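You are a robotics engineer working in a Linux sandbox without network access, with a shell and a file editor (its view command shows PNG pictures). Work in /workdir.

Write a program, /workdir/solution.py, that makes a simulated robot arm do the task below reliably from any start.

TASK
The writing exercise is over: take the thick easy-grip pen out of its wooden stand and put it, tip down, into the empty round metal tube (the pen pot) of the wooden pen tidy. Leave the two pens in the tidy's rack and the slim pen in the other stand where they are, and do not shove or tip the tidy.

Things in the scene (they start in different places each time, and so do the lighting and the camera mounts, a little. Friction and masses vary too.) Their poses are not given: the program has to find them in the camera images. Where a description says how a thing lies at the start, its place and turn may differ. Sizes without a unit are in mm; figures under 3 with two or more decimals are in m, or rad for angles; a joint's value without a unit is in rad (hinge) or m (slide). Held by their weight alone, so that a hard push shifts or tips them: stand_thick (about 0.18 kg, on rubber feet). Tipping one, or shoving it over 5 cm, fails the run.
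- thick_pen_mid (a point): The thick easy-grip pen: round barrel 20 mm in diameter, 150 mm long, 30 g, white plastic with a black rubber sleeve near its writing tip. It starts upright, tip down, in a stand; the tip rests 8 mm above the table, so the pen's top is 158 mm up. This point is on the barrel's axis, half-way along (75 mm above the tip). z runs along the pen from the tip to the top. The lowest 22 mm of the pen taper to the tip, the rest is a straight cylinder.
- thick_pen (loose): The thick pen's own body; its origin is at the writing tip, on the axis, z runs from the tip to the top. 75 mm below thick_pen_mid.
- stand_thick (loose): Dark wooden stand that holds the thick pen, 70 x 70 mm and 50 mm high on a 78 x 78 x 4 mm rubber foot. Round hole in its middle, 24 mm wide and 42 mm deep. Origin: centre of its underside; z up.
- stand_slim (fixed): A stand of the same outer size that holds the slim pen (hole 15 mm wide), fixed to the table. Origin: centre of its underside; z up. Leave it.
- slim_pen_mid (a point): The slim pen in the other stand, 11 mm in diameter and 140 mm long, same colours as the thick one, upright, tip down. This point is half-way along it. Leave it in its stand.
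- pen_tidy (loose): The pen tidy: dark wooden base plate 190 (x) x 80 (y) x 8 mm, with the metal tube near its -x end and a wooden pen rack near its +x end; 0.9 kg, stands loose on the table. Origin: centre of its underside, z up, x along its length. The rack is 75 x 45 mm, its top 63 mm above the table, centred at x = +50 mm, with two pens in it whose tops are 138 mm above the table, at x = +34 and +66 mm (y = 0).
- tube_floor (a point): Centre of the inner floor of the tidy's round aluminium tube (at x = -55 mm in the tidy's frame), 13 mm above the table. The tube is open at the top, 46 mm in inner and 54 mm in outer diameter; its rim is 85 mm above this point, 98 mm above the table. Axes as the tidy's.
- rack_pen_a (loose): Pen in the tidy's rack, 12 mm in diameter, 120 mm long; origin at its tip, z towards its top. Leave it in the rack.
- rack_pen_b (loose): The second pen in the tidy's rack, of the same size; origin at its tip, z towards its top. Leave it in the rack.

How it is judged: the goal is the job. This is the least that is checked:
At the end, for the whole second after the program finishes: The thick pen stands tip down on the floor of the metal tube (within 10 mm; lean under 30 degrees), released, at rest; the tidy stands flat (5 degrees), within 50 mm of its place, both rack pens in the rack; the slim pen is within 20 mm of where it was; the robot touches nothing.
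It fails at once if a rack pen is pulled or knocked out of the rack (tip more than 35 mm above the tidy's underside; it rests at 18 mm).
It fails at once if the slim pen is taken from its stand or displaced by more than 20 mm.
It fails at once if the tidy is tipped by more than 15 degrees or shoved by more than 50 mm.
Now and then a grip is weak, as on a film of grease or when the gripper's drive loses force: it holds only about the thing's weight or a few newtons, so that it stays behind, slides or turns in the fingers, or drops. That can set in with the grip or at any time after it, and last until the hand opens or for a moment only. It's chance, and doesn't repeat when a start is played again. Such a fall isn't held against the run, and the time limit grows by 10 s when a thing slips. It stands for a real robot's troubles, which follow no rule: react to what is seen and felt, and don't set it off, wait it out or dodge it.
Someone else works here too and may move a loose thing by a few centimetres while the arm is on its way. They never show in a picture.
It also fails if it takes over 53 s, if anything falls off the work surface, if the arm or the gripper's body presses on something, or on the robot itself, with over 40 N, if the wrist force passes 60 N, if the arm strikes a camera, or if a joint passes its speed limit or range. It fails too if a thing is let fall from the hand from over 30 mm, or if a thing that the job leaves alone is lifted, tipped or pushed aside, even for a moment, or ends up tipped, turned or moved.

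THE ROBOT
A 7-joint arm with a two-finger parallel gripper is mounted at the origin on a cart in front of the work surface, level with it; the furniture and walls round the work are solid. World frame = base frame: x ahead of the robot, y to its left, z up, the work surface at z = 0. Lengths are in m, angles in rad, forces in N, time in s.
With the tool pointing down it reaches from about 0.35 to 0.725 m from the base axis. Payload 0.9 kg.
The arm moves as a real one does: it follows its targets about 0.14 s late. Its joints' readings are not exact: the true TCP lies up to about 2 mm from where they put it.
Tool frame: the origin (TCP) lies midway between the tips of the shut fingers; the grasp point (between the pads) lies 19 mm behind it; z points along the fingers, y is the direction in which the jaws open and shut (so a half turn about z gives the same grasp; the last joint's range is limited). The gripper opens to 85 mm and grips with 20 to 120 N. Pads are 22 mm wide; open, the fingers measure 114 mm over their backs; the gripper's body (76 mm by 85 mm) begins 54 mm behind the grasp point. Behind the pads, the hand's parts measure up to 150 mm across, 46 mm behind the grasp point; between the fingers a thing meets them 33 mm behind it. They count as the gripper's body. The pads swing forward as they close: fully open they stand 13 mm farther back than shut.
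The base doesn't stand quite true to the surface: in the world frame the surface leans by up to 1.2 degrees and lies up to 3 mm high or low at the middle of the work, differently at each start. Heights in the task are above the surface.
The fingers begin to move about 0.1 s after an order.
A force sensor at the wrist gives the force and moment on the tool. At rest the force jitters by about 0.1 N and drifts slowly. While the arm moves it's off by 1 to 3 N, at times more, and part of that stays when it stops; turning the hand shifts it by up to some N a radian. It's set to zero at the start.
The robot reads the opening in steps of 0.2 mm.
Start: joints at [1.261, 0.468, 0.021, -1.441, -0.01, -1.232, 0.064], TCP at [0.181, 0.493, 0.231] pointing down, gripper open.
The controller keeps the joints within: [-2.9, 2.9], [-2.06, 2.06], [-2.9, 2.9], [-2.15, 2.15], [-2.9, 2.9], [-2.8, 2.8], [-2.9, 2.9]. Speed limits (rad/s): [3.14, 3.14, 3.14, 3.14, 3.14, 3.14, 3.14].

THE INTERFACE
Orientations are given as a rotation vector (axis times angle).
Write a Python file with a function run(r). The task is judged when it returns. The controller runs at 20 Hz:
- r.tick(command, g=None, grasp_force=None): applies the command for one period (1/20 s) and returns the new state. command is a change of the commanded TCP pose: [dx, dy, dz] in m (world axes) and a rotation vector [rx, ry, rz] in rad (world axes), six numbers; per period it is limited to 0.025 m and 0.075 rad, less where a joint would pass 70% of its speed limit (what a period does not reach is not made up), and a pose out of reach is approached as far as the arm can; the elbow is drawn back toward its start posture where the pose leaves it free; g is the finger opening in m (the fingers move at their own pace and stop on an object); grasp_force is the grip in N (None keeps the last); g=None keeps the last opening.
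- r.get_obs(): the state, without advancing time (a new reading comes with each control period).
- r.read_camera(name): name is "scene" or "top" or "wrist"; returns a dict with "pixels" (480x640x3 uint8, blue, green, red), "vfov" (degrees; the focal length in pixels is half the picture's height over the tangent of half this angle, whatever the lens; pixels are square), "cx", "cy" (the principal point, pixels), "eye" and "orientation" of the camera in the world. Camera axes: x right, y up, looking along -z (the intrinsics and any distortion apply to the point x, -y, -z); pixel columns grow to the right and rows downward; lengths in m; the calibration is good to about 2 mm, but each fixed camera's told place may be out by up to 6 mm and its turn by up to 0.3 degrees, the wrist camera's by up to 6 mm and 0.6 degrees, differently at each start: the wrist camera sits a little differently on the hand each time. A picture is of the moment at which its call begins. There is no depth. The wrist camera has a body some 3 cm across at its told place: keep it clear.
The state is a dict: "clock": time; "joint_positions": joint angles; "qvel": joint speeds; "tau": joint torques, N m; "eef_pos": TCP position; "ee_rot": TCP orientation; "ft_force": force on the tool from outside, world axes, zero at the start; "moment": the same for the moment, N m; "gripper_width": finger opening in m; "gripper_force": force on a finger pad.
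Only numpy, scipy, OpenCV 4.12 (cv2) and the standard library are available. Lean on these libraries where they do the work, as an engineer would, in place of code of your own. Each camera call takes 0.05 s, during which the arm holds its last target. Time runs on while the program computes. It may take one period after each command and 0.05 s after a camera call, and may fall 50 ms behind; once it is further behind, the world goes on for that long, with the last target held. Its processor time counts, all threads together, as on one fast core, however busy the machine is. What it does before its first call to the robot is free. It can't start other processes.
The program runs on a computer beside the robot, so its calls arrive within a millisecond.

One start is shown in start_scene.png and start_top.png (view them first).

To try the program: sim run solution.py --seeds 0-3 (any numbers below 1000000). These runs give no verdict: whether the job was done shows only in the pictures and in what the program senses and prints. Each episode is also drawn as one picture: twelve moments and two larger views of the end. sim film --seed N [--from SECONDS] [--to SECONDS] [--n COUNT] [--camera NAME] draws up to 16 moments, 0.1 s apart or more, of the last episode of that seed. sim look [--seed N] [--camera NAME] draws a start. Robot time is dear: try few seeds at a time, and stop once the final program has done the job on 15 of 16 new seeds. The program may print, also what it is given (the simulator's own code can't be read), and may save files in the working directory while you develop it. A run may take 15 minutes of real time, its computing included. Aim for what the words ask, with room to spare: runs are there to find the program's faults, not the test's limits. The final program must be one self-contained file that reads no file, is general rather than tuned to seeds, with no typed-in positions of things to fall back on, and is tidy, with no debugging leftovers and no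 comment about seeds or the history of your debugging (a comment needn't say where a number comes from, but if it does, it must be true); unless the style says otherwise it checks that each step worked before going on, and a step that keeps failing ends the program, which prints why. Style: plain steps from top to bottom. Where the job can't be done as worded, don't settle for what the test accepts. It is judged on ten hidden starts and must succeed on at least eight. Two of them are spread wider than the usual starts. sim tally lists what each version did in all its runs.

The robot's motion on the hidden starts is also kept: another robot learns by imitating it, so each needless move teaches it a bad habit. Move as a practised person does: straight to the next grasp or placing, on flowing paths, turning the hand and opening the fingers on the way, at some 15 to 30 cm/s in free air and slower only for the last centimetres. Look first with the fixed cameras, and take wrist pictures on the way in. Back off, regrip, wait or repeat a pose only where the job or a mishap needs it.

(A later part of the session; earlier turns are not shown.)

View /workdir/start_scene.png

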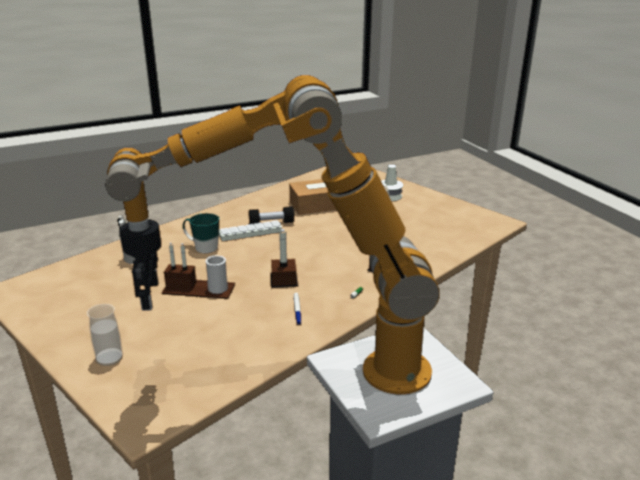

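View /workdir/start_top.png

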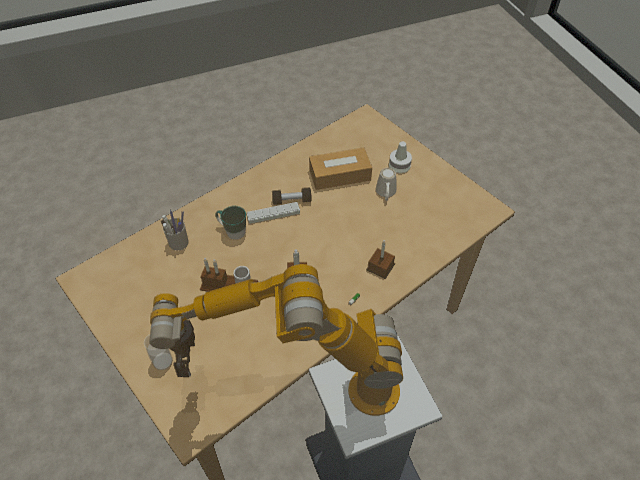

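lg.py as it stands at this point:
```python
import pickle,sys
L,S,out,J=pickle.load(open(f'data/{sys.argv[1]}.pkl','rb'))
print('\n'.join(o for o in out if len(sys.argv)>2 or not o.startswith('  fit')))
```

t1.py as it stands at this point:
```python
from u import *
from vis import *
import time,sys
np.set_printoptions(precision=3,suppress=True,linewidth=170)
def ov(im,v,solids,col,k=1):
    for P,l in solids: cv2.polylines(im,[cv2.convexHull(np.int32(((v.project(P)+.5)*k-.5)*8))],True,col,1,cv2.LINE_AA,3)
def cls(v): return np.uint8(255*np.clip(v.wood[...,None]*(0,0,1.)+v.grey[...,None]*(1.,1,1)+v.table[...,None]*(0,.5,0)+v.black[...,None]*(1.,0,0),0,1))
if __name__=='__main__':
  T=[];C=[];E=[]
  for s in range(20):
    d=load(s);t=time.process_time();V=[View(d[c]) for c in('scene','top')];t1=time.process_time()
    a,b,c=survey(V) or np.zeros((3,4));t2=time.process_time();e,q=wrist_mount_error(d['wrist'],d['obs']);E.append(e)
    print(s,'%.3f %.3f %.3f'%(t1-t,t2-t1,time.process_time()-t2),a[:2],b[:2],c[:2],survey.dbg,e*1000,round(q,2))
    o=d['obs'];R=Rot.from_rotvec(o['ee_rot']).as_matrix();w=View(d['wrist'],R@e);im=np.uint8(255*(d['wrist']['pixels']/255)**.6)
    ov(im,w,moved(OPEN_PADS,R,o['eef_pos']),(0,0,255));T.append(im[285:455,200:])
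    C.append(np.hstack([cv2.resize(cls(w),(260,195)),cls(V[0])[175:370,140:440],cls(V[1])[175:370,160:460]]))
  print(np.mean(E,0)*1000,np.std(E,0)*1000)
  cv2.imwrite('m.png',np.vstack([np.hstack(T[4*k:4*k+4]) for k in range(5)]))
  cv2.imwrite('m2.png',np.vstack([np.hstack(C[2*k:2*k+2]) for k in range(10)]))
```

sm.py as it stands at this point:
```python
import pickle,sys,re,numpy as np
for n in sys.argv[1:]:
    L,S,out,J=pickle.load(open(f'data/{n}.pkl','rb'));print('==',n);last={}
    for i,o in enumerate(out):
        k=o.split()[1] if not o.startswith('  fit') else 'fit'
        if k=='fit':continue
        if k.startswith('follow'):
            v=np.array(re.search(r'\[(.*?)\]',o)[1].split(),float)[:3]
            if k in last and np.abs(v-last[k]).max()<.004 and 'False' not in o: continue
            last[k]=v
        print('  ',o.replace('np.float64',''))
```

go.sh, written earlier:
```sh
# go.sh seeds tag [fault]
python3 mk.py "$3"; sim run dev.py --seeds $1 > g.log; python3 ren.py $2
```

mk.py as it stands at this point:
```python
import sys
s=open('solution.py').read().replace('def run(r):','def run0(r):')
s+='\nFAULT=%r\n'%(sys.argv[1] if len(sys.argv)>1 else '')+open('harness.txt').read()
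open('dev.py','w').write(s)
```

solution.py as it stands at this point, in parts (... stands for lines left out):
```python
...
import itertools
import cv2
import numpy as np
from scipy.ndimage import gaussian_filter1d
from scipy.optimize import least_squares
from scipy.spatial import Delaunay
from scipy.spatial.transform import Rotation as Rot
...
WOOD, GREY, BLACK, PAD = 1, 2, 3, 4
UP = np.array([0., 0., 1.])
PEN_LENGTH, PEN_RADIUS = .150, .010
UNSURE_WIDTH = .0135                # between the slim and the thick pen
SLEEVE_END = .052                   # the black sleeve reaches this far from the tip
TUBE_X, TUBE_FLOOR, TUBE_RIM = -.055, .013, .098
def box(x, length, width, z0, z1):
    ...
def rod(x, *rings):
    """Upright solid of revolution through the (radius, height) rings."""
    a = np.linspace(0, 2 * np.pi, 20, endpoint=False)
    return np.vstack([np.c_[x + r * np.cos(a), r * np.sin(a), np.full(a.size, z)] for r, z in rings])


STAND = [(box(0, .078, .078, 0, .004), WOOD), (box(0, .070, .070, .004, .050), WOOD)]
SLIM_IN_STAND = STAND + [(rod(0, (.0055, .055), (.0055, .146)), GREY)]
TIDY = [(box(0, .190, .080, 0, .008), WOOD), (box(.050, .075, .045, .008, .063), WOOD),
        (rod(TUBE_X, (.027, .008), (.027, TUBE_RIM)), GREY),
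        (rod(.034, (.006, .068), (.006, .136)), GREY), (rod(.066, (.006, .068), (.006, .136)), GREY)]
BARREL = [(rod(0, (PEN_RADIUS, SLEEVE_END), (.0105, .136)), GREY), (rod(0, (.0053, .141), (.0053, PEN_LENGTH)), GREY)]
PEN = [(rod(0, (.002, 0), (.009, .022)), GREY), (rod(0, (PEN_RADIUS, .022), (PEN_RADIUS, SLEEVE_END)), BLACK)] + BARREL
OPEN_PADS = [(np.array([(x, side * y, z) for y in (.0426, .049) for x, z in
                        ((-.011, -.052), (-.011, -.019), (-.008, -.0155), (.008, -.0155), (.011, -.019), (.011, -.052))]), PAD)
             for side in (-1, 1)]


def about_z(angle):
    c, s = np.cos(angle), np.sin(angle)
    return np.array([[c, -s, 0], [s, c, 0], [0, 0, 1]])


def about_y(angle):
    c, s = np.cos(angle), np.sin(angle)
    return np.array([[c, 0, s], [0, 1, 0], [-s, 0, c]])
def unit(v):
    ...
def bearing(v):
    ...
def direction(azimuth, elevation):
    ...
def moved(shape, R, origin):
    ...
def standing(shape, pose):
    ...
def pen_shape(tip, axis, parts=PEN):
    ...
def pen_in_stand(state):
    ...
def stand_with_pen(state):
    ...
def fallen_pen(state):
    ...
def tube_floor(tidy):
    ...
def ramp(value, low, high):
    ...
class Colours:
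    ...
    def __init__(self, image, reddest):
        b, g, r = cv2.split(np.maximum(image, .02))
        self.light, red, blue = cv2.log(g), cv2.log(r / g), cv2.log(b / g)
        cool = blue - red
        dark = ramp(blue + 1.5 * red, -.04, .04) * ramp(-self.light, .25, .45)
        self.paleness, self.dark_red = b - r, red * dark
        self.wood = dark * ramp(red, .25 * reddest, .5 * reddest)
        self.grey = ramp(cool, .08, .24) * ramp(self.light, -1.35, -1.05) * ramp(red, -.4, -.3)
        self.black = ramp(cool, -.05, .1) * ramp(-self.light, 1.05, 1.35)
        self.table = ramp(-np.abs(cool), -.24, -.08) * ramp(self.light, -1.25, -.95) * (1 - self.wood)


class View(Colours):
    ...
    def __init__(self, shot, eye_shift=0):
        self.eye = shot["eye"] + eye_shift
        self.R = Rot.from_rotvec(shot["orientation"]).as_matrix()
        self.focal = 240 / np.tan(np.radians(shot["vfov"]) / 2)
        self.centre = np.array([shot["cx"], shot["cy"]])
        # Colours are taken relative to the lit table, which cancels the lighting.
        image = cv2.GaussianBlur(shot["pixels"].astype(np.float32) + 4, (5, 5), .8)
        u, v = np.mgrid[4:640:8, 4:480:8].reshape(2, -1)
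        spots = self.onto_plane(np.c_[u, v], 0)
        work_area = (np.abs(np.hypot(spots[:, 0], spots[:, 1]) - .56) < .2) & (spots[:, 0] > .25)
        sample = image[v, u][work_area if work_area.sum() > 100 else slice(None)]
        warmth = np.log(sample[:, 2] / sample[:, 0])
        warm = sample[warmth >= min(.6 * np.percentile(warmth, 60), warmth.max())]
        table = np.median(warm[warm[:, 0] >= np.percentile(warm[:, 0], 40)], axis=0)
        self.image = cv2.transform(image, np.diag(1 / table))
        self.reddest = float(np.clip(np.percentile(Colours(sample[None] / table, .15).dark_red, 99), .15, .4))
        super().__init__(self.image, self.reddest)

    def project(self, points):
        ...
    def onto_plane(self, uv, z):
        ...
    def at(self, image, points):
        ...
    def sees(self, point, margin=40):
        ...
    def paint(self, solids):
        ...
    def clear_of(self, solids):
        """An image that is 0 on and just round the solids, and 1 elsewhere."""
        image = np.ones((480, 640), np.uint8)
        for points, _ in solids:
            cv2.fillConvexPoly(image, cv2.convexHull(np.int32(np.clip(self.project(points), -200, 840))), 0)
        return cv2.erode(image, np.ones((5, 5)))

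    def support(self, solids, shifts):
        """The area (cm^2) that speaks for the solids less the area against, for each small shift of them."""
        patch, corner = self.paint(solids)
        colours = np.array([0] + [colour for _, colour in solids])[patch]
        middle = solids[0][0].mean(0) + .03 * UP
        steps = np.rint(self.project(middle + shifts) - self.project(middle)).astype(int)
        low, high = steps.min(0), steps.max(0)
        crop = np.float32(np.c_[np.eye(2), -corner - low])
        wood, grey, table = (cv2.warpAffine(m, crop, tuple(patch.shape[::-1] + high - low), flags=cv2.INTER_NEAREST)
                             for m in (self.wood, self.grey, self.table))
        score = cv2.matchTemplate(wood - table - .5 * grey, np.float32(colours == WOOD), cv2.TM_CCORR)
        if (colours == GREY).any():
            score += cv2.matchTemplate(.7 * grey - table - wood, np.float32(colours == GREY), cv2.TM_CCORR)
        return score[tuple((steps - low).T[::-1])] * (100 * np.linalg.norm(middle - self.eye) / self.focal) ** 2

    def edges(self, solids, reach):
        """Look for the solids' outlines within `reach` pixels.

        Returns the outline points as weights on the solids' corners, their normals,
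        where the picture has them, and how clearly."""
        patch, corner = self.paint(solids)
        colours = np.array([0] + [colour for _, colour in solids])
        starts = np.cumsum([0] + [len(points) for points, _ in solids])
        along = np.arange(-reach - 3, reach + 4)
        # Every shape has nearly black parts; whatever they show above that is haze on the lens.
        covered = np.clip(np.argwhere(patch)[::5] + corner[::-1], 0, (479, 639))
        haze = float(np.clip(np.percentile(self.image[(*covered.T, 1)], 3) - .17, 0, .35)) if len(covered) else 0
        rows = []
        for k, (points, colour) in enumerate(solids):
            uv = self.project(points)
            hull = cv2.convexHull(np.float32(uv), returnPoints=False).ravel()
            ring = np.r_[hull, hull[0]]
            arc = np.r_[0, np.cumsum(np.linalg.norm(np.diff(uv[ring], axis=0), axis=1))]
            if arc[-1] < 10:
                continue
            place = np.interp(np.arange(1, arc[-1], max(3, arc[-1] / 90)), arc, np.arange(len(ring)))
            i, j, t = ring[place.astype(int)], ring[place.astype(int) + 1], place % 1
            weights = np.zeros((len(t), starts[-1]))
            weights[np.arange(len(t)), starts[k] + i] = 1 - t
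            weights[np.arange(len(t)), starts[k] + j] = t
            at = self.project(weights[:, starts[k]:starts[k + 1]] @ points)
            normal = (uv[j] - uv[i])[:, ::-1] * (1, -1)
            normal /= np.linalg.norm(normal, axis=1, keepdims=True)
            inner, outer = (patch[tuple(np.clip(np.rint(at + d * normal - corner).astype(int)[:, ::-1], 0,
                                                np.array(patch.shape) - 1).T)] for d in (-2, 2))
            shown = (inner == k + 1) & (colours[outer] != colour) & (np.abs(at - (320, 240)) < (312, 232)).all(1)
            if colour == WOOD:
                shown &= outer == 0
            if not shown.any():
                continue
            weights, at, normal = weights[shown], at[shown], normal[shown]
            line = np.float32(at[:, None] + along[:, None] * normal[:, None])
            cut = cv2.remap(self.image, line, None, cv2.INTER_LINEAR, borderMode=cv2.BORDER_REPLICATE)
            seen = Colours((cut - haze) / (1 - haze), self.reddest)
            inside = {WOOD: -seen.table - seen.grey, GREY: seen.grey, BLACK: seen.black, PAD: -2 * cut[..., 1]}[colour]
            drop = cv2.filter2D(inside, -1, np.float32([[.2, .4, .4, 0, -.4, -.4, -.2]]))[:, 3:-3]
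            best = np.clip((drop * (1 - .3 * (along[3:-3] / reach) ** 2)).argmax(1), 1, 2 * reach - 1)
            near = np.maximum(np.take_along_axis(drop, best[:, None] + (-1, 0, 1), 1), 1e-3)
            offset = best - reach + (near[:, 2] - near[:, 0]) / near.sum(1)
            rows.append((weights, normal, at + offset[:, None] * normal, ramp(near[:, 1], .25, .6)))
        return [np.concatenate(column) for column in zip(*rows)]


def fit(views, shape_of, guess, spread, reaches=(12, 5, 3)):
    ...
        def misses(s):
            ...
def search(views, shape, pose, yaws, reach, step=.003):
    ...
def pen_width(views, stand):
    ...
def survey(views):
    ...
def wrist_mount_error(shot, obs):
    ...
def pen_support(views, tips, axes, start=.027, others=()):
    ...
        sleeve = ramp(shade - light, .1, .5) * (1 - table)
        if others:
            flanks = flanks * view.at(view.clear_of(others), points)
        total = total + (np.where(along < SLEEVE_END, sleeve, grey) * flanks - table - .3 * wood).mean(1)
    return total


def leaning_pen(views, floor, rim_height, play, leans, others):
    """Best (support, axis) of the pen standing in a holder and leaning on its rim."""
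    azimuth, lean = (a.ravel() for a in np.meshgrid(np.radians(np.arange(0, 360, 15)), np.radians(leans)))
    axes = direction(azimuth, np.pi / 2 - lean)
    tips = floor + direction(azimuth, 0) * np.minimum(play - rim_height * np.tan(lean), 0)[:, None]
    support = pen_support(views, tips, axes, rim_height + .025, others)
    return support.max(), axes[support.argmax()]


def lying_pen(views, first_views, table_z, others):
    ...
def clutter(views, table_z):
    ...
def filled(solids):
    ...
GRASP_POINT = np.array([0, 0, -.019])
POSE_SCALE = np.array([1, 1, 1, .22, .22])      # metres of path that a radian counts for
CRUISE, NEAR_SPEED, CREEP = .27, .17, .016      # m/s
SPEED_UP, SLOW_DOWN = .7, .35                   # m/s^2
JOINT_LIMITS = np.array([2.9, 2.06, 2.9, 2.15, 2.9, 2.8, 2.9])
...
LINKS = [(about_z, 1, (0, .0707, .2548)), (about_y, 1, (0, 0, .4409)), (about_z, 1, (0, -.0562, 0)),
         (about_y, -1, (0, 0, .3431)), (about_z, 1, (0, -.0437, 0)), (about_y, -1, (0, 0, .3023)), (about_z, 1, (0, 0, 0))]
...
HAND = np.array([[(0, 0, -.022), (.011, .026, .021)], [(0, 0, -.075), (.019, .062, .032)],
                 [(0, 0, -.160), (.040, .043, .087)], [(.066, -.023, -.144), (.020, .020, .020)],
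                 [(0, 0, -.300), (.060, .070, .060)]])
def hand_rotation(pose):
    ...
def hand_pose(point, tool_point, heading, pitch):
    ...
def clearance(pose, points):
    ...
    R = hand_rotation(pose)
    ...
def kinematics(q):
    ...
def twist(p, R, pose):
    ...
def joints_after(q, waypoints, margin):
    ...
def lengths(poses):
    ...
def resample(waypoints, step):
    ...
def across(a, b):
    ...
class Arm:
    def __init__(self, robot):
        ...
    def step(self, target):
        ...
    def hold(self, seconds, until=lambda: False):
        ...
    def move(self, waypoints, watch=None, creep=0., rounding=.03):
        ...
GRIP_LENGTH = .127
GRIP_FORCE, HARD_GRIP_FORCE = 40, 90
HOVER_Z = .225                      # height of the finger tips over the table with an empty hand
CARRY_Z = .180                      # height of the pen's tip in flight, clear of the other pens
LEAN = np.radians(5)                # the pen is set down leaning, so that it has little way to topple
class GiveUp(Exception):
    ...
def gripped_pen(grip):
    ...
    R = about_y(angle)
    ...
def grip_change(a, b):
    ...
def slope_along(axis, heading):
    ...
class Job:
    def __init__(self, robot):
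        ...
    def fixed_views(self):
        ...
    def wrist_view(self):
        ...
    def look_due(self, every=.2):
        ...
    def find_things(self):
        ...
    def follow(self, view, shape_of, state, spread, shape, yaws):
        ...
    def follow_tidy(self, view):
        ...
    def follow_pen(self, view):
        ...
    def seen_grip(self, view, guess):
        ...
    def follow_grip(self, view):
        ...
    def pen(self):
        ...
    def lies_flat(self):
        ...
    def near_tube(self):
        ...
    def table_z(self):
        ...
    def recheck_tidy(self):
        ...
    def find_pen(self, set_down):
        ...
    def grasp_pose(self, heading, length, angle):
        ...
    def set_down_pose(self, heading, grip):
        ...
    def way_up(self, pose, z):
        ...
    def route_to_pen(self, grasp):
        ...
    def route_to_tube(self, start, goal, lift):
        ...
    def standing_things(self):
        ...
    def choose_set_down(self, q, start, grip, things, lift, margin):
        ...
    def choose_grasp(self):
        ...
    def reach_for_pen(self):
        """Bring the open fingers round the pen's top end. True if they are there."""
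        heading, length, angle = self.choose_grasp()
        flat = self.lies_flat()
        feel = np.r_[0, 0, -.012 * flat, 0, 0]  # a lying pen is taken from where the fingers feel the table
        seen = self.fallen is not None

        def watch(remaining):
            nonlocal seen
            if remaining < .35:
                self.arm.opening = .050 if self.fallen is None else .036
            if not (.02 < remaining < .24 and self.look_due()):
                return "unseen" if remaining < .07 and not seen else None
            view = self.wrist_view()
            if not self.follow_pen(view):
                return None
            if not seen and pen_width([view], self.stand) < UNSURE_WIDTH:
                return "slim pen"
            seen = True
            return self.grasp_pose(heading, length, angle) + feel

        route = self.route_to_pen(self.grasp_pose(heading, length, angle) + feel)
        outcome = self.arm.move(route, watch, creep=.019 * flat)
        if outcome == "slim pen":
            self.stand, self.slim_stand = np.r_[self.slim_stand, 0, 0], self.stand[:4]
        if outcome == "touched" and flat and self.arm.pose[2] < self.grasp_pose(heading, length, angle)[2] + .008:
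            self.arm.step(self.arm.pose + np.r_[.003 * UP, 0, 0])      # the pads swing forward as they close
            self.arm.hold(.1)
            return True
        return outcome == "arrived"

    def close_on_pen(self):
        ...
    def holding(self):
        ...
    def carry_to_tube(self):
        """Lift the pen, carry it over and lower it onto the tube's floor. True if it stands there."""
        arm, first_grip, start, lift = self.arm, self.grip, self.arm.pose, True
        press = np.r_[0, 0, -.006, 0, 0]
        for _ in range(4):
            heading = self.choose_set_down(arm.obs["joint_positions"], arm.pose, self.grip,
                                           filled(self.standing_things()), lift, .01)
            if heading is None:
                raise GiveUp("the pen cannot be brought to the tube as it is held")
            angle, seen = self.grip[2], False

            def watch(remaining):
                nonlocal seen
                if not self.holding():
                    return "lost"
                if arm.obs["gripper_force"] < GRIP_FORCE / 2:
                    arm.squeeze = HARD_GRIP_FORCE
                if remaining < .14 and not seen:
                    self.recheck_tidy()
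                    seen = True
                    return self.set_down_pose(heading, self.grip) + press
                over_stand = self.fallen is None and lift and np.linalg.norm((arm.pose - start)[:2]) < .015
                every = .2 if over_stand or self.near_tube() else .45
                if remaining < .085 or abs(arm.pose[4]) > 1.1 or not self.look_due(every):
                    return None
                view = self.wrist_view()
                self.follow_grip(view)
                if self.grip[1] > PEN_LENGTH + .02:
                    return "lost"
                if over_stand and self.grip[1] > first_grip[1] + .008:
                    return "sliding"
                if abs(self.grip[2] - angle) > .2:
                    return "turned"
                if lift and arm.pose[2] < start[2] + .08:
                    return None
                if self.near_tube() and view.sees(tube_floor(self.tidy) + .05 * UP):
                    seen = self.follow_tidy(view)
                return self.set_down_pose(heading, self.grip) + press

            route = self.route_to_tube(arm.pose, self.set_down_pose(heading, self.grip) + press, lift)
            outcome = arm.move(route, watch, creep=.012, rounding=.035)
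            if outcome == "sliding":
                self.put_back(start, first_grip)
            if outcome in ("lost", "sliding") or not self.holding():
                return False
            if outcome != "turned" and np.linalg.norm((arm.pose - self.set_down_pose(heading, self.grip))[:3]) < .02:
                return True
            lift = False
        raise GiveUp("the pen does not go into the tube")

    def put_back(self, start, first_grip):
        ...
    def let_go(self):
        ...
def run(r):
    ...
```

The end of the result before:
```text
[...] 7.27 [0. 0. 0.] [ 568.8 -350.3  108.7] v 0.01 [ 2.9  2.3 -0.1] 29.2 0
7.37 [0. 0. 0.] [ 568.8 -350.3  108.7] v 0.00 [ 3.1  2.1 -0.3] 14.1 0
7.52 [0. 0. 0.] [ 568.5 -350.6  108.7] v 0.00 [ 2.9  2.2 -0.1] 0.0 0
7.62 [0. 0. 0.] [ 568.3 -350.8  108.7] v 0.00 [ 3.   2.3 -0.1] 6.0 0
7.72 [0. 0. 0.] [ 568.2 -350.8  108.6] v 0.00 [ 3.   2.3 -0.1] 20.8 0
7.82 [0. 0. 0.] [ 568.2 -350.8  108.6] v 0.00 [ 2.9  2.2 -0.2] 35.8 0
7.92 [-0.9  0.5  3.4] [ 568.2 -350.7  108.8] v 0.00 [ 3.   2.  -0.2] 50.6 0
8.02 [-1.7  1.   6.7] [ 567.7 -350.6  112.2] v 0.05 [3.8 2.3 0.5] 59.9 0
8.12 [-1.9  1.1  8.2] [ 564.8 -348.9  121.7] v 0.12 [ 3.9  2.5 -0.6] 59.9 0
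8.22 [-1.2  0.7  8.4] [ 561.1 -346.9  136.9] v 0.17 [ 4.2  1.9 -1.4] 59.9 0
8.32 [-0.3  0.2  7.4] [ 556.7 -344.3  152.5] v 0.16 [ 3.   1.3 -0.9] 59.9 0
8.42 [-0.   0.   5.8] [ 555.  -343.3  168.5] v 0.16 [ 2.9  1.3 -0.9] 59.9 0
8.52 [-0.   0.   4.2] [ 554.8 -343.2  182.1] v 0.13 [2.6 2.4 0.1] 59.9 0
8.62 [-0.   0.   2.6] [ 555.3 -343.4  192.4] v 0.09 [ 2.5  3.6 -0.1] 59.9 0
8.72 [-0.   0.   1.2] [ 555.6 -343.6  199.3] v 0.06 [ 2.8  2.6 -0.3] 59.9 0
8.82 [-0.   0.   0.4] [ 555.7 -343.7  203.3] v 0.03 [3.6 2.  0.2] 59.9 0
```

```bash
cd /workdir; python3 lg.py f24 v | awk '/^17.4/,/^19.7/' | grep -v "0.12[0-9] " ; cat > t8.py <<'E'
from t1 import *
L,S,out,J=pickle.load(open(f'data/{sys.argv[1]}.pkl','rb'));T=[];a,b=map(float,sys.argv[2:4])
for n,c,o in S:
    if n=='wrist' and a<o['clock']<b:
        R=Rot.from_rotvec(o['ee_rot']).as_matrix();v=View(c,R@J['mount_error']);im=np.uint8(255*(c['pixels']/255)**.7)
        st,q=fit([v],lambda p:standing(TIDY,p),J['tidy'],np.array([.01,.01,.005,.2]));print(st,q,v.reddest)
        ov(im,v,standing(TIDY,st),(0,0,255));T.append(np.vstack([im[:400,130:],cls(v)[:400,130:]]))
cv2.imwrite('m.png',np.hstack(T[:4]))
E
python3 t8.py f24 17.9 19.7
```

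View /workdir/m.png

```text
  fit [ 0.541 -0.056  0.002  3.376] 0.44
  fit [ 0.541 -0.056  0.002  3.379] 0.43
17.87 follow_tidy False [ 0.59  -0.042  0.014]
  fit [ 0.54  -0.055  0.003  3.367] 0.47
  fit [ 0.54  -0.055  0.003  3.367] 0.47
18.03 follow_tidy True [ 0.594 -0.043  0.016]
  fit [ 0.54  -0.056  0.003  3.381] 0.54
  fit [ 0.54  -0.056  0.003  3.381] 0.54
18.27 follow_tidy True [ 0.594 -0.043  0.016]
  fit [ 0.539 -0.056  0.003  3.385] 0.37
  fit [ 0.539 -0.056  0.003  3.385] 0.37
18.46 follow_tidy False [ 0.594 -0.043  0.016]
  fit [ 0.539 -0.056  0.002  3.393] 0.37
  fit [ 0.539 -0.056  0.002  3.393] 0.38
18.68 follow_tidy False [ 0.594 -0.043  0.016]
18.82 recheck_tidy None
18.93 MOVED [ 0.04  -0.005  0.   ] [ 0.582 -0.038  0.244]
  fit [ 0.498 -0.052  0.     3.392] 0.43
  fit [ 0.499 -0.051  0.008  3.388] 0.42
18.99 follow_tidy False [ 0.54  -0.023  0.016]
19.14 recheck_tidy None
  fit [ 0.499 -0.05   0.003  3.416] 0.24
  fit [ 0.498 -0.05   0.003  3.368] 0.45
19.32 follow_tidy False [ 0.54  -0.023  0.016]
19.47 recheck_tidy None
  fit [ 0.499 -0.05   0.002  3.393] 0.55
19.62 follow_tidy True [ 0.552 -0.037  0.015]
[ 0.501 -0.05   0.003  3.368] 0.47172147035598755 0.4000000059604645
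[ 0.5   -0.051  0.003  3.38 ] 0.532078742980957 0.4000000059604645
[ 0.5   -0.051  0.002  3.385] 0.3649681806564331 0.4000000059604645
[ 0.499 -0.052  0.002  3.393] 0.37965279817581177 0.4000000059604645
[ 0.498 -0.052 -0.001  3.391] 0.44349196553230286 0.4000000059604645
[ 0.498 -0.051  0.002  3.388] 0.5489416122436523 0.4000000059604645
[ 0.499 -0.051  0.002  3.391] 0.5288528203964233 0.4000000059604645
```

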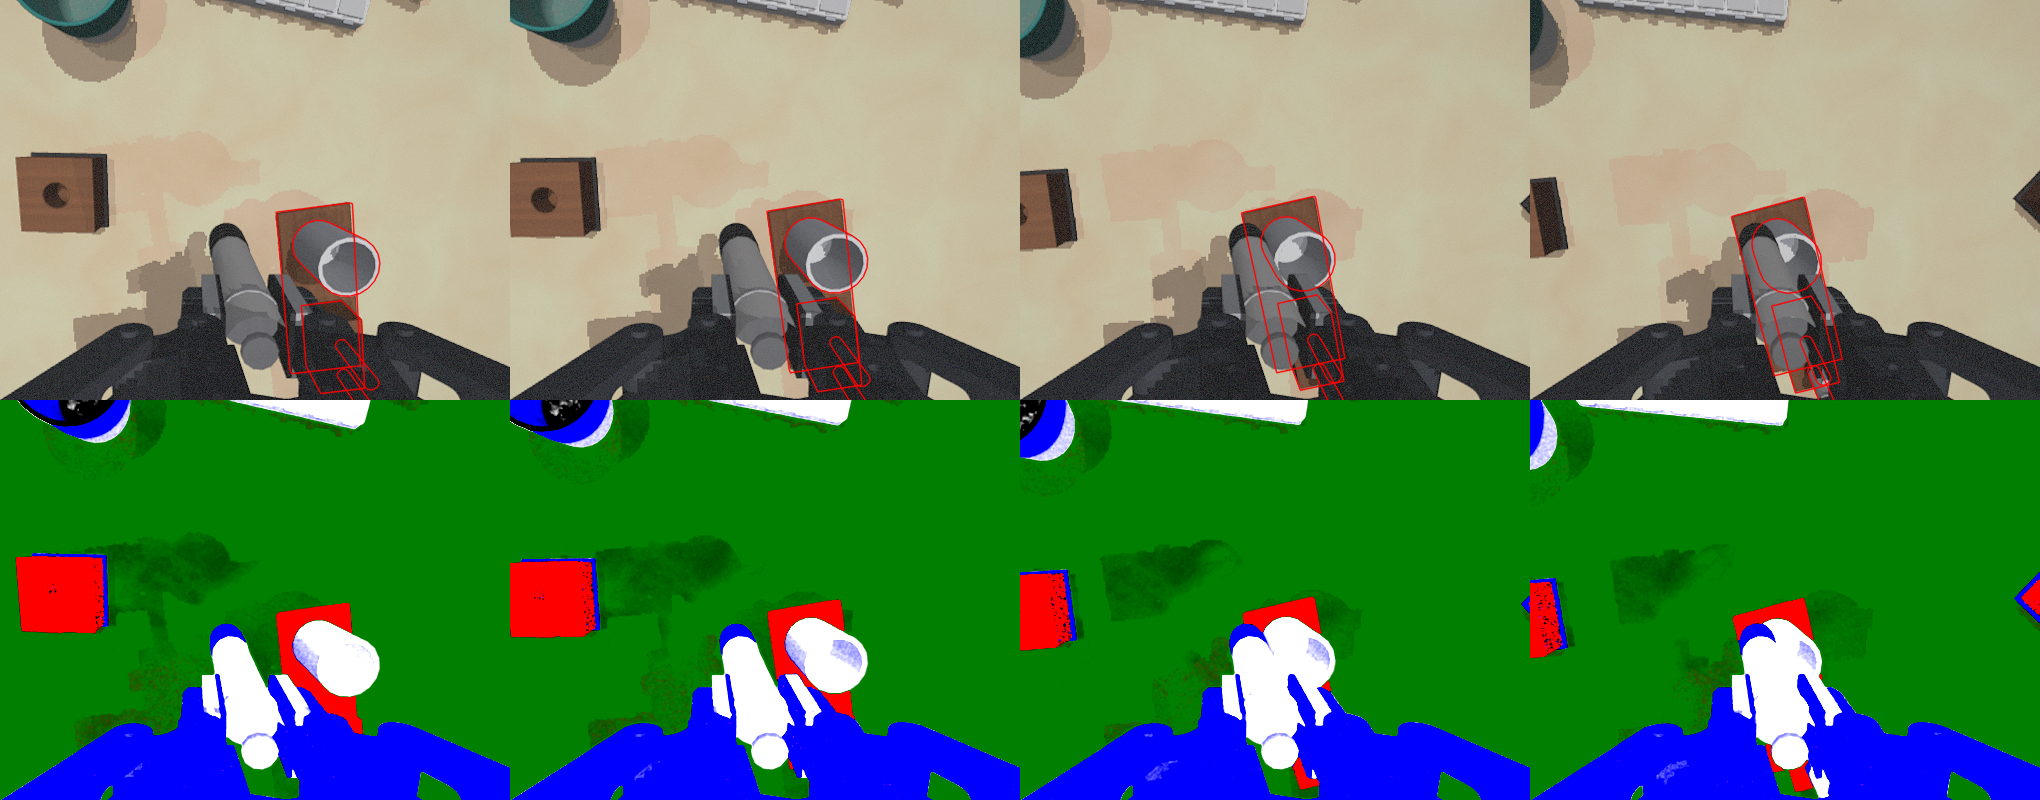

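```bash
cd /workdir; python3 - <<'E'
s=open('solution.py').read()
def rep(a,b):
    global s
    assert a in s,a
    s=s.replace(a,b)
rep("        super().__init__(self.image, self.reddest)\n","        super().__init__(self.image, self.reddest)\n        self.visible = np.ones((480, 640), np.uint8)\n")
rep("    def support(self",'''    def ignore(self, solids):
        """Disregard the part of the picture that the solids cover."""
        self.visible = self.clear_of(solids)
        self.wood, self.grey, self.table = (image * self.visible for image in (self.wood, self.grey, self.table))

    def support(self''')
rep("at = self.project(weights[:, starts[k]:starts[k + 1]] @ points)","spots = weights[:, starts[k]:starts[k + 1]] @ points\n            at = self.project(spots)")
rep(" & (np.abs(at - (320, 240)) < (312, 232)).all(1)"," & (self.at(self.visible, spots) > 0)")
rep("ramp(self.light, -1.35, -1.05)","ramp(self.light, -1.45, -1.15)");rep("ramp(-self.light, 1.05, 1.35)","ramp(-self.light, 1.15, 1.45)")
rep("\n\ndef about_z","SHUT_HAND = [(box(0, .022, .040, -.050, -.001), PAD), (box(0, .036, .120, -.100, -.050), PAD)]\n\n\ndef about_z")
rep("for side in (-1, 1)]\n\nSHUT","for side in (-1, 1)]\nSHUT") if "for side in (-1, 1)]\n\nSHUT" in s else None
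rep("""                    seen = self.follow_tidy(view)
""","""                    view.ignore(moved(SHUT_HAND + pen_shape(*gripped_pen(self.grip + self.grip_bias)), *self.seen_from))
                    seen = self.follow_tidy(view)
""")
rep("angle, seen = self.grip[2], False","angle, seen, rechecked = self.grip[2], False, False")
rep("                nonlocal seen\n                if not self.holding","                nonlocal seen, rechecked\n                if not self.holding")
rep("""                if remaining < .14 and not seen:
                    self.recheck_tidy()
                    seen = True
""","""                if remaining < .14 and not (seen or rechecked):
                    self.recheck_tidy()
                    rechecked = True
""")
rep("""        seen = self.fallen is not None

        def watch(remaining):
            nonlocal seen
""","""        widths = []                             # of the pen in the stand, from each picture that shows it

        def watch(remaining):
""")
rep("""            if not (.02 < remaining < .24 and self.look_due()):
                return "unseen" if remaining < .07 and not seen else None
""","""            if remaining < .08 and self.fallen is None:
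                if not widths:
                    return "unseen"
                if np.median(widths) < UNSURE_WIDTH:
                    return "slim pen"
            if not (.02 < remaining < .24 and self.look_due()):
                return None
""")
rep("""            if not seen and pen_width([view], self.stand) < UNSURE_WIDTH:
                return "slim pen"
            seen = True
""","""            if self.fallen is None and remaining >= .08:
                widths.append(pen_width([view], self.stand))
""")
rep("if self.fallen is None and remaining >= .08:","if self.fallen is None and (remaining >= .08 or not widths):")
open('solution.py','w').write(s)
h=open('harness.txt').read()
h=h.replace("Job.follow_pen=lambda s,v:fp(s,sh(s,v,'s',Z[0],s.stand[:3]))","""def fp2(s,v):
            v.eye=sh(s,v,'s',Z[0],s.stand[:3]).eye;return fp(s,v)
        Job.follow_pen=fp2""")
h=h.replace("s.tidy[:3]+=D['t']","s.tidy[:3]+=D['t']\n            if len(Z)>2: s.stand,s.slim_stand=np.r_[s.slim_stand+np.r_[D['s'],0],0,0],s.stand[:4]-np.r_[D['s'],0];s.stand[:3]-=D['s'];D['s']=None")
h=h.replace("    def leaning_pen","    global pen_width\n    w0=pen_width\n    def pen_width(*a):\n        v=w0(*a);put(('  fit width',round(v*1e3,1)));return v\n    def leaning_pen")
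open('harness.txt','w').write(h)
E
sed -n '/^OPEN_PADS/,/^def about_z/p' solution.py
bash go.sh 24-25 f 'M(.2,.262)' | grep -v drawn; bash go.sh 27 f 'M(.2,.262,1)' | grep -v drawn; python3 sm.py f24 f25 f27 | grep -v leaning; for n in f24 f25 f27; do python3 lg.py $n v | grep width | xargs; done;  python3 lg.py f24 v | grep -B2 tidy
```

```text
OPEN_PADS = [(np.array([(x, side * y, z) for y in (.0426, .049) for x, z in
                        ((-.011, -.052), (-.011, -.019), (-.008, -.0155), (.008, -.0155), (.011, -.019), (.011, -.052))]), PAD)
             for side in (-1, 1)]
SHUT_HAND = [(box(0, .022, .040, -.050, -.001), PAD), (box(0, .036, .120, -.100, -.050), PAD)]


def about_z(angle):
seed 24: ran (11.45 s, 0.45 s of it while the program computed) {'wrist_N': 13.22, 'joint_speed': 0.24}  The pen is in the tube. end 9.25
seed 25: ran (13.52 s, 1.17 s of it while the program computed) {'wrist_N': 6.78, 'joint_speed': 0.25}  The pen is in the tube. end 11.32
2 run

seed 27: ran (31.01 s, 2.21 s of it while the program computed) {'wrist_N': 23.31, 'joint_speed': 0.42}  The fingers did not get round the pen. The pen is in the tube. end 28.81
1 run

== f24
   0.37 find_things None [ 0.493 -0.041  0.     3.351] [0.59  0.236 0.    0.    0.    0.   ] [ 0.583 -0.334  0.     0.785] [-4.752  4.36  -2.75 ]
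   0.37 choose_grasp ((0.3170665496413255), 0.127, (0.0))
   2.12 follow_pen True [ 0.606  0.194  0.003  0.078 -0.028 -0.009]
   2.52 follow_pen True [ 0.603  0.194  0.011  0.079 -0.01  -0.   ]
   2.92 MOVED [ 0.015 -0.037  0.   ] [0.603 0.194 0.193]
   2.97 follow_pen True [ 0.587  0.23   0.009  0.084 -0.022 -0.014]
   3.87 move arrived [0.585 0.23  0.125 0.317 0.027] [0.396 0.499 3.004]
   4.27 close_on_pen True [-0.     0.127 -0.   ] [ 0.001 -0.001 -0.013] 0.019006000000000002 [ 0.235  0.543 -0.469]
   4.47 follow_grip None [-0.     0.127 -0.   ]
   5.57 follow_tidy True [ 0.594 -0.044  0.014]
   6.37 MOVED [ 0.04  -0.005  0.   ] [ 0.586 -0.039  0.245]
   6.45 follow_tidy True [ 0.552 -0.038  0.015]
   8.00 move touched [ 0.543 -0.037  0.125 -0.058  0.087] [ 0.559 -0.014 -0.676]
   8.00 carry_to_tube True
   9.10 move arrived [ 0.538 -0.037  0.205 -0.058  0.087] [ 0.069  0.315 -1.821]
   9.25 find_pen True
== f25
   0.47 find_things None [0.573 0.128 0.    3.142] [ 0.586 -0.134  0.     1.047  0.     0.   ] [ 0.405 -0.291  0.     1.309] [ 2.497  3.48  -0.409]
   0.47 choose_grasp ((-0.2920436553401623), 0.127, (0.0))
   3.27 follow_pen True [ 0.586 -0.171 -0.002  0.929  0.011 -0.012]
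   3.87 follow_pen True [ 0.582 -0.169 -0.003  0.924  0.022  0.008]
   4.27 MOVED [-0.012 -0.038  0.   ] [ 0.584 -0.168  0.177]
   4.33 follow_pen True [ 0.593 -0.131 -0.001  0.921 -0.004  0.016]
   5.23 move arrived [ 0.592 -0.131  0.114 -0.292  0.015] [1.159 2.648 4.98 ]
   5.63 close_on_pen True [-0.     0.126  0.   ] [ 0.003 -0.007 -0.032] 0.019006000000000002 [ 0.361  0.891 -0.996]
   5.83 follow_grip None [-0.     0.126  0.   ]
   6.89 follow_tidy True [0.626 0.094 0.012]
   7.65 MOVED [-0.014 -0.038  0.   ] [0.62  0.083 0.261]
   7.74 follow_tidy True [0.642 0.131 0.012]
   10.02 move touched [0.634 0.129 0.116 0.147 0.087] [ 0.317  0.045 -0.594]
   10.02 carry_to_tube True
   11.17 move arrived [0.629 0.129 0.205 0.147 0.087] [ 0.077  0.796 -1.861]
   11.32 find_pen True
== f27
   0.44 find_things None [ 0.562 -0.097  0.     0.908] [0.428 0.351 0.    1.309 0.    0.   ] [ 0.584 -0.342  0.     1.047] [-0.34  -3.63  -2.061]
   0.50 choose_grasp ((-0.5294893772450936), 0.127, (0.0))
   3.95 follow_pen True [ 0.577 -0.339 -0.002  0.857  0.039 -0.057]
   4.76 follow_pen True [ 0.573 -0.335 -0.001  0.849 -0.331  0.017]
   5.11 move slim pen [ 0.551 -0.333  0.187 -0.525  0.275] [-2.193 -1.821 15.217]
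   5.86 move arrived [ 0.539 -0.326  0.235 -0.525  0.275] [ 0.668 -0.095 -1.668]
   5.86 choose_grasp ((0.6866077172204569), 0.127, (0.0))
   8.26 follow_pen True [ 0.413  0.351  0.     1.396 -0.014 -0.002]
   8.66 follow_pen True [ 0.416  0.35   0.004  1.394 -0.019 -0.009]
   9.66 move arrived [0.414 0.348 0.122 0.687 0.043] [0.743 0.415 4.06 ]
   10.06 close_on_pen True [0.001 0.127 0.   ] [ 0.001 -0.004 -0.021] 0.019006000000000002 [-0.559 -0.44   0.192]
   10.26 follow_grip None [0.001 0.127 0.   ]
   12.66 follow_tidy True [ 0.525 -0.179  0.016]
   14.71 move arrived [ 0.513 -0.176  0.116 -0.328  0.087] [0.169 0.323 2.278]
   14.71 carry_to_tube True
   15.86 move arrived [ 0.508 -0.174  0.205 -0.328  0.087] [ 0.016  0.345 -2.169]
   16.01 MOVED [ 0.001 -0.04   0.   ] [ 0.508 -0.174  0.205]
   16.01 follow_tidy True [ 0.521 -0.138  0.017]
   16.44 lying 1.5833332538604736 [ 0.43  -0.184  0.015  2.653  0.   ]
   16.98 lying 2.0159547328948975 [ 0.424 -0.196  0.014  2.653  0.   ]
   17.38 lying 2.003213882446289 [ 0.424 -0.196  0.014  2.653  0.   ]
   17.38 follow_pen True [ 0.422 -0.192  0.014  2.665 -0.   ]
   17.45 find_pen False
   17.93 choose_grasp ((-0.47650396171413334), 0.11, 1.5)
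   19.13 follow_pen True [ 0.421 -0.188  0.014  2.667 -0.   ]
   21.13 move touched [ 0.391 -0.171 -0.001 -0.477  0.071] [ 0.051  0.023 -0.766]
   21.58 close_on_pen True [-0.006  0.111  1.5  ] [-0.004 -0.     0.048] 0.018343 [-1.026  0.987 -0.757]
   22.06 follow_grip None [-0.006  0.111  1.5  ]
   22.96 follow_tidy True [ 0.521 -0.136  0.013]
   27.36 move arrived [ 0.53  -0.118  0.124 -2.004 -1.413] [0.177 0.262 2.303]
   27.36 carry_to_tube True
   28.66 move arrived [ 0.51  -0.163  0.205 -2.004 -1.413] [ 0.285  0.222 -2.237]
   28.81 follow_tidy False [ 0.521 -0.138  0.014]
   28.81 find_pen True
fit width 17.5 fit width 11.5 fit width 19.5 fit width 20.0 fit width 20.0 fit width 20.0
fit width 20.0 fit width 10.8 fit width 19.2 fit width 20.5 fit width 21.0 fit width 21.5
fit width 17.0 fit width 10.5 fit width 10.5 fit width 11.0 fit width 11.0 fit width 11.0 fit width 11.5 fit width 11.5 fit width 19.5 fit width 20.2 fit width 20.0 fit width 20.0
5.57 follow_grip None [-0.     0.127 -0.   ]
  fit [ 0.541 -0.058  0.001  3.397] 0.99
5.57 follow_tidy True [ 0.594 -0.044  0.014]
--
5.77 follow_grip None [-0.     0.127 -0.   ]
  fit [ 0.54  -0.057  0.002  3.39 ] 0.98
5.77 follow_tidy True [ 0.594 -0.043  0.015]
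--
5.97 follow_grip None [-0.     0.127 -0.   ]
  fit [ 0.539 -0.056  0.004  3.388] 0.98
6.02 follow_tidy True [ 0.593 -0.042  0.017]
--
6.17 follow_grip None [-0.     0.127 -0.   ]
  fit [ 0.539 -0.056  0.004  3.383] 0.96
6.22 follow_tidy True [ 0.592 -0.043  0.017]
--
  fit [ 0.531 -0.043  0.001  3.384] 0.24
  fit [ 0.498 -0.051  0.002  3.386] 1.0
6.45 follow_tidy True [ 0.552 -0.038  0.015]
--
6.60 follow_grip None [-0.     0.127 -0.   ]
  fit [ 0.498 -0.051  0.     3.382] 0.95
6.60 follow_tidy True [ 0.551 -0.038  0.013]
--
9.10 move arrived [ 0.538 -0.037  0.205 -0.058  0.087] [ 0.069  0.315 -1.821]
  fit [ 0.498 -0.05   0.002  3.389] 0.79
9.25 follow_tidy True [ 0.551 -0.037  0.015]
```

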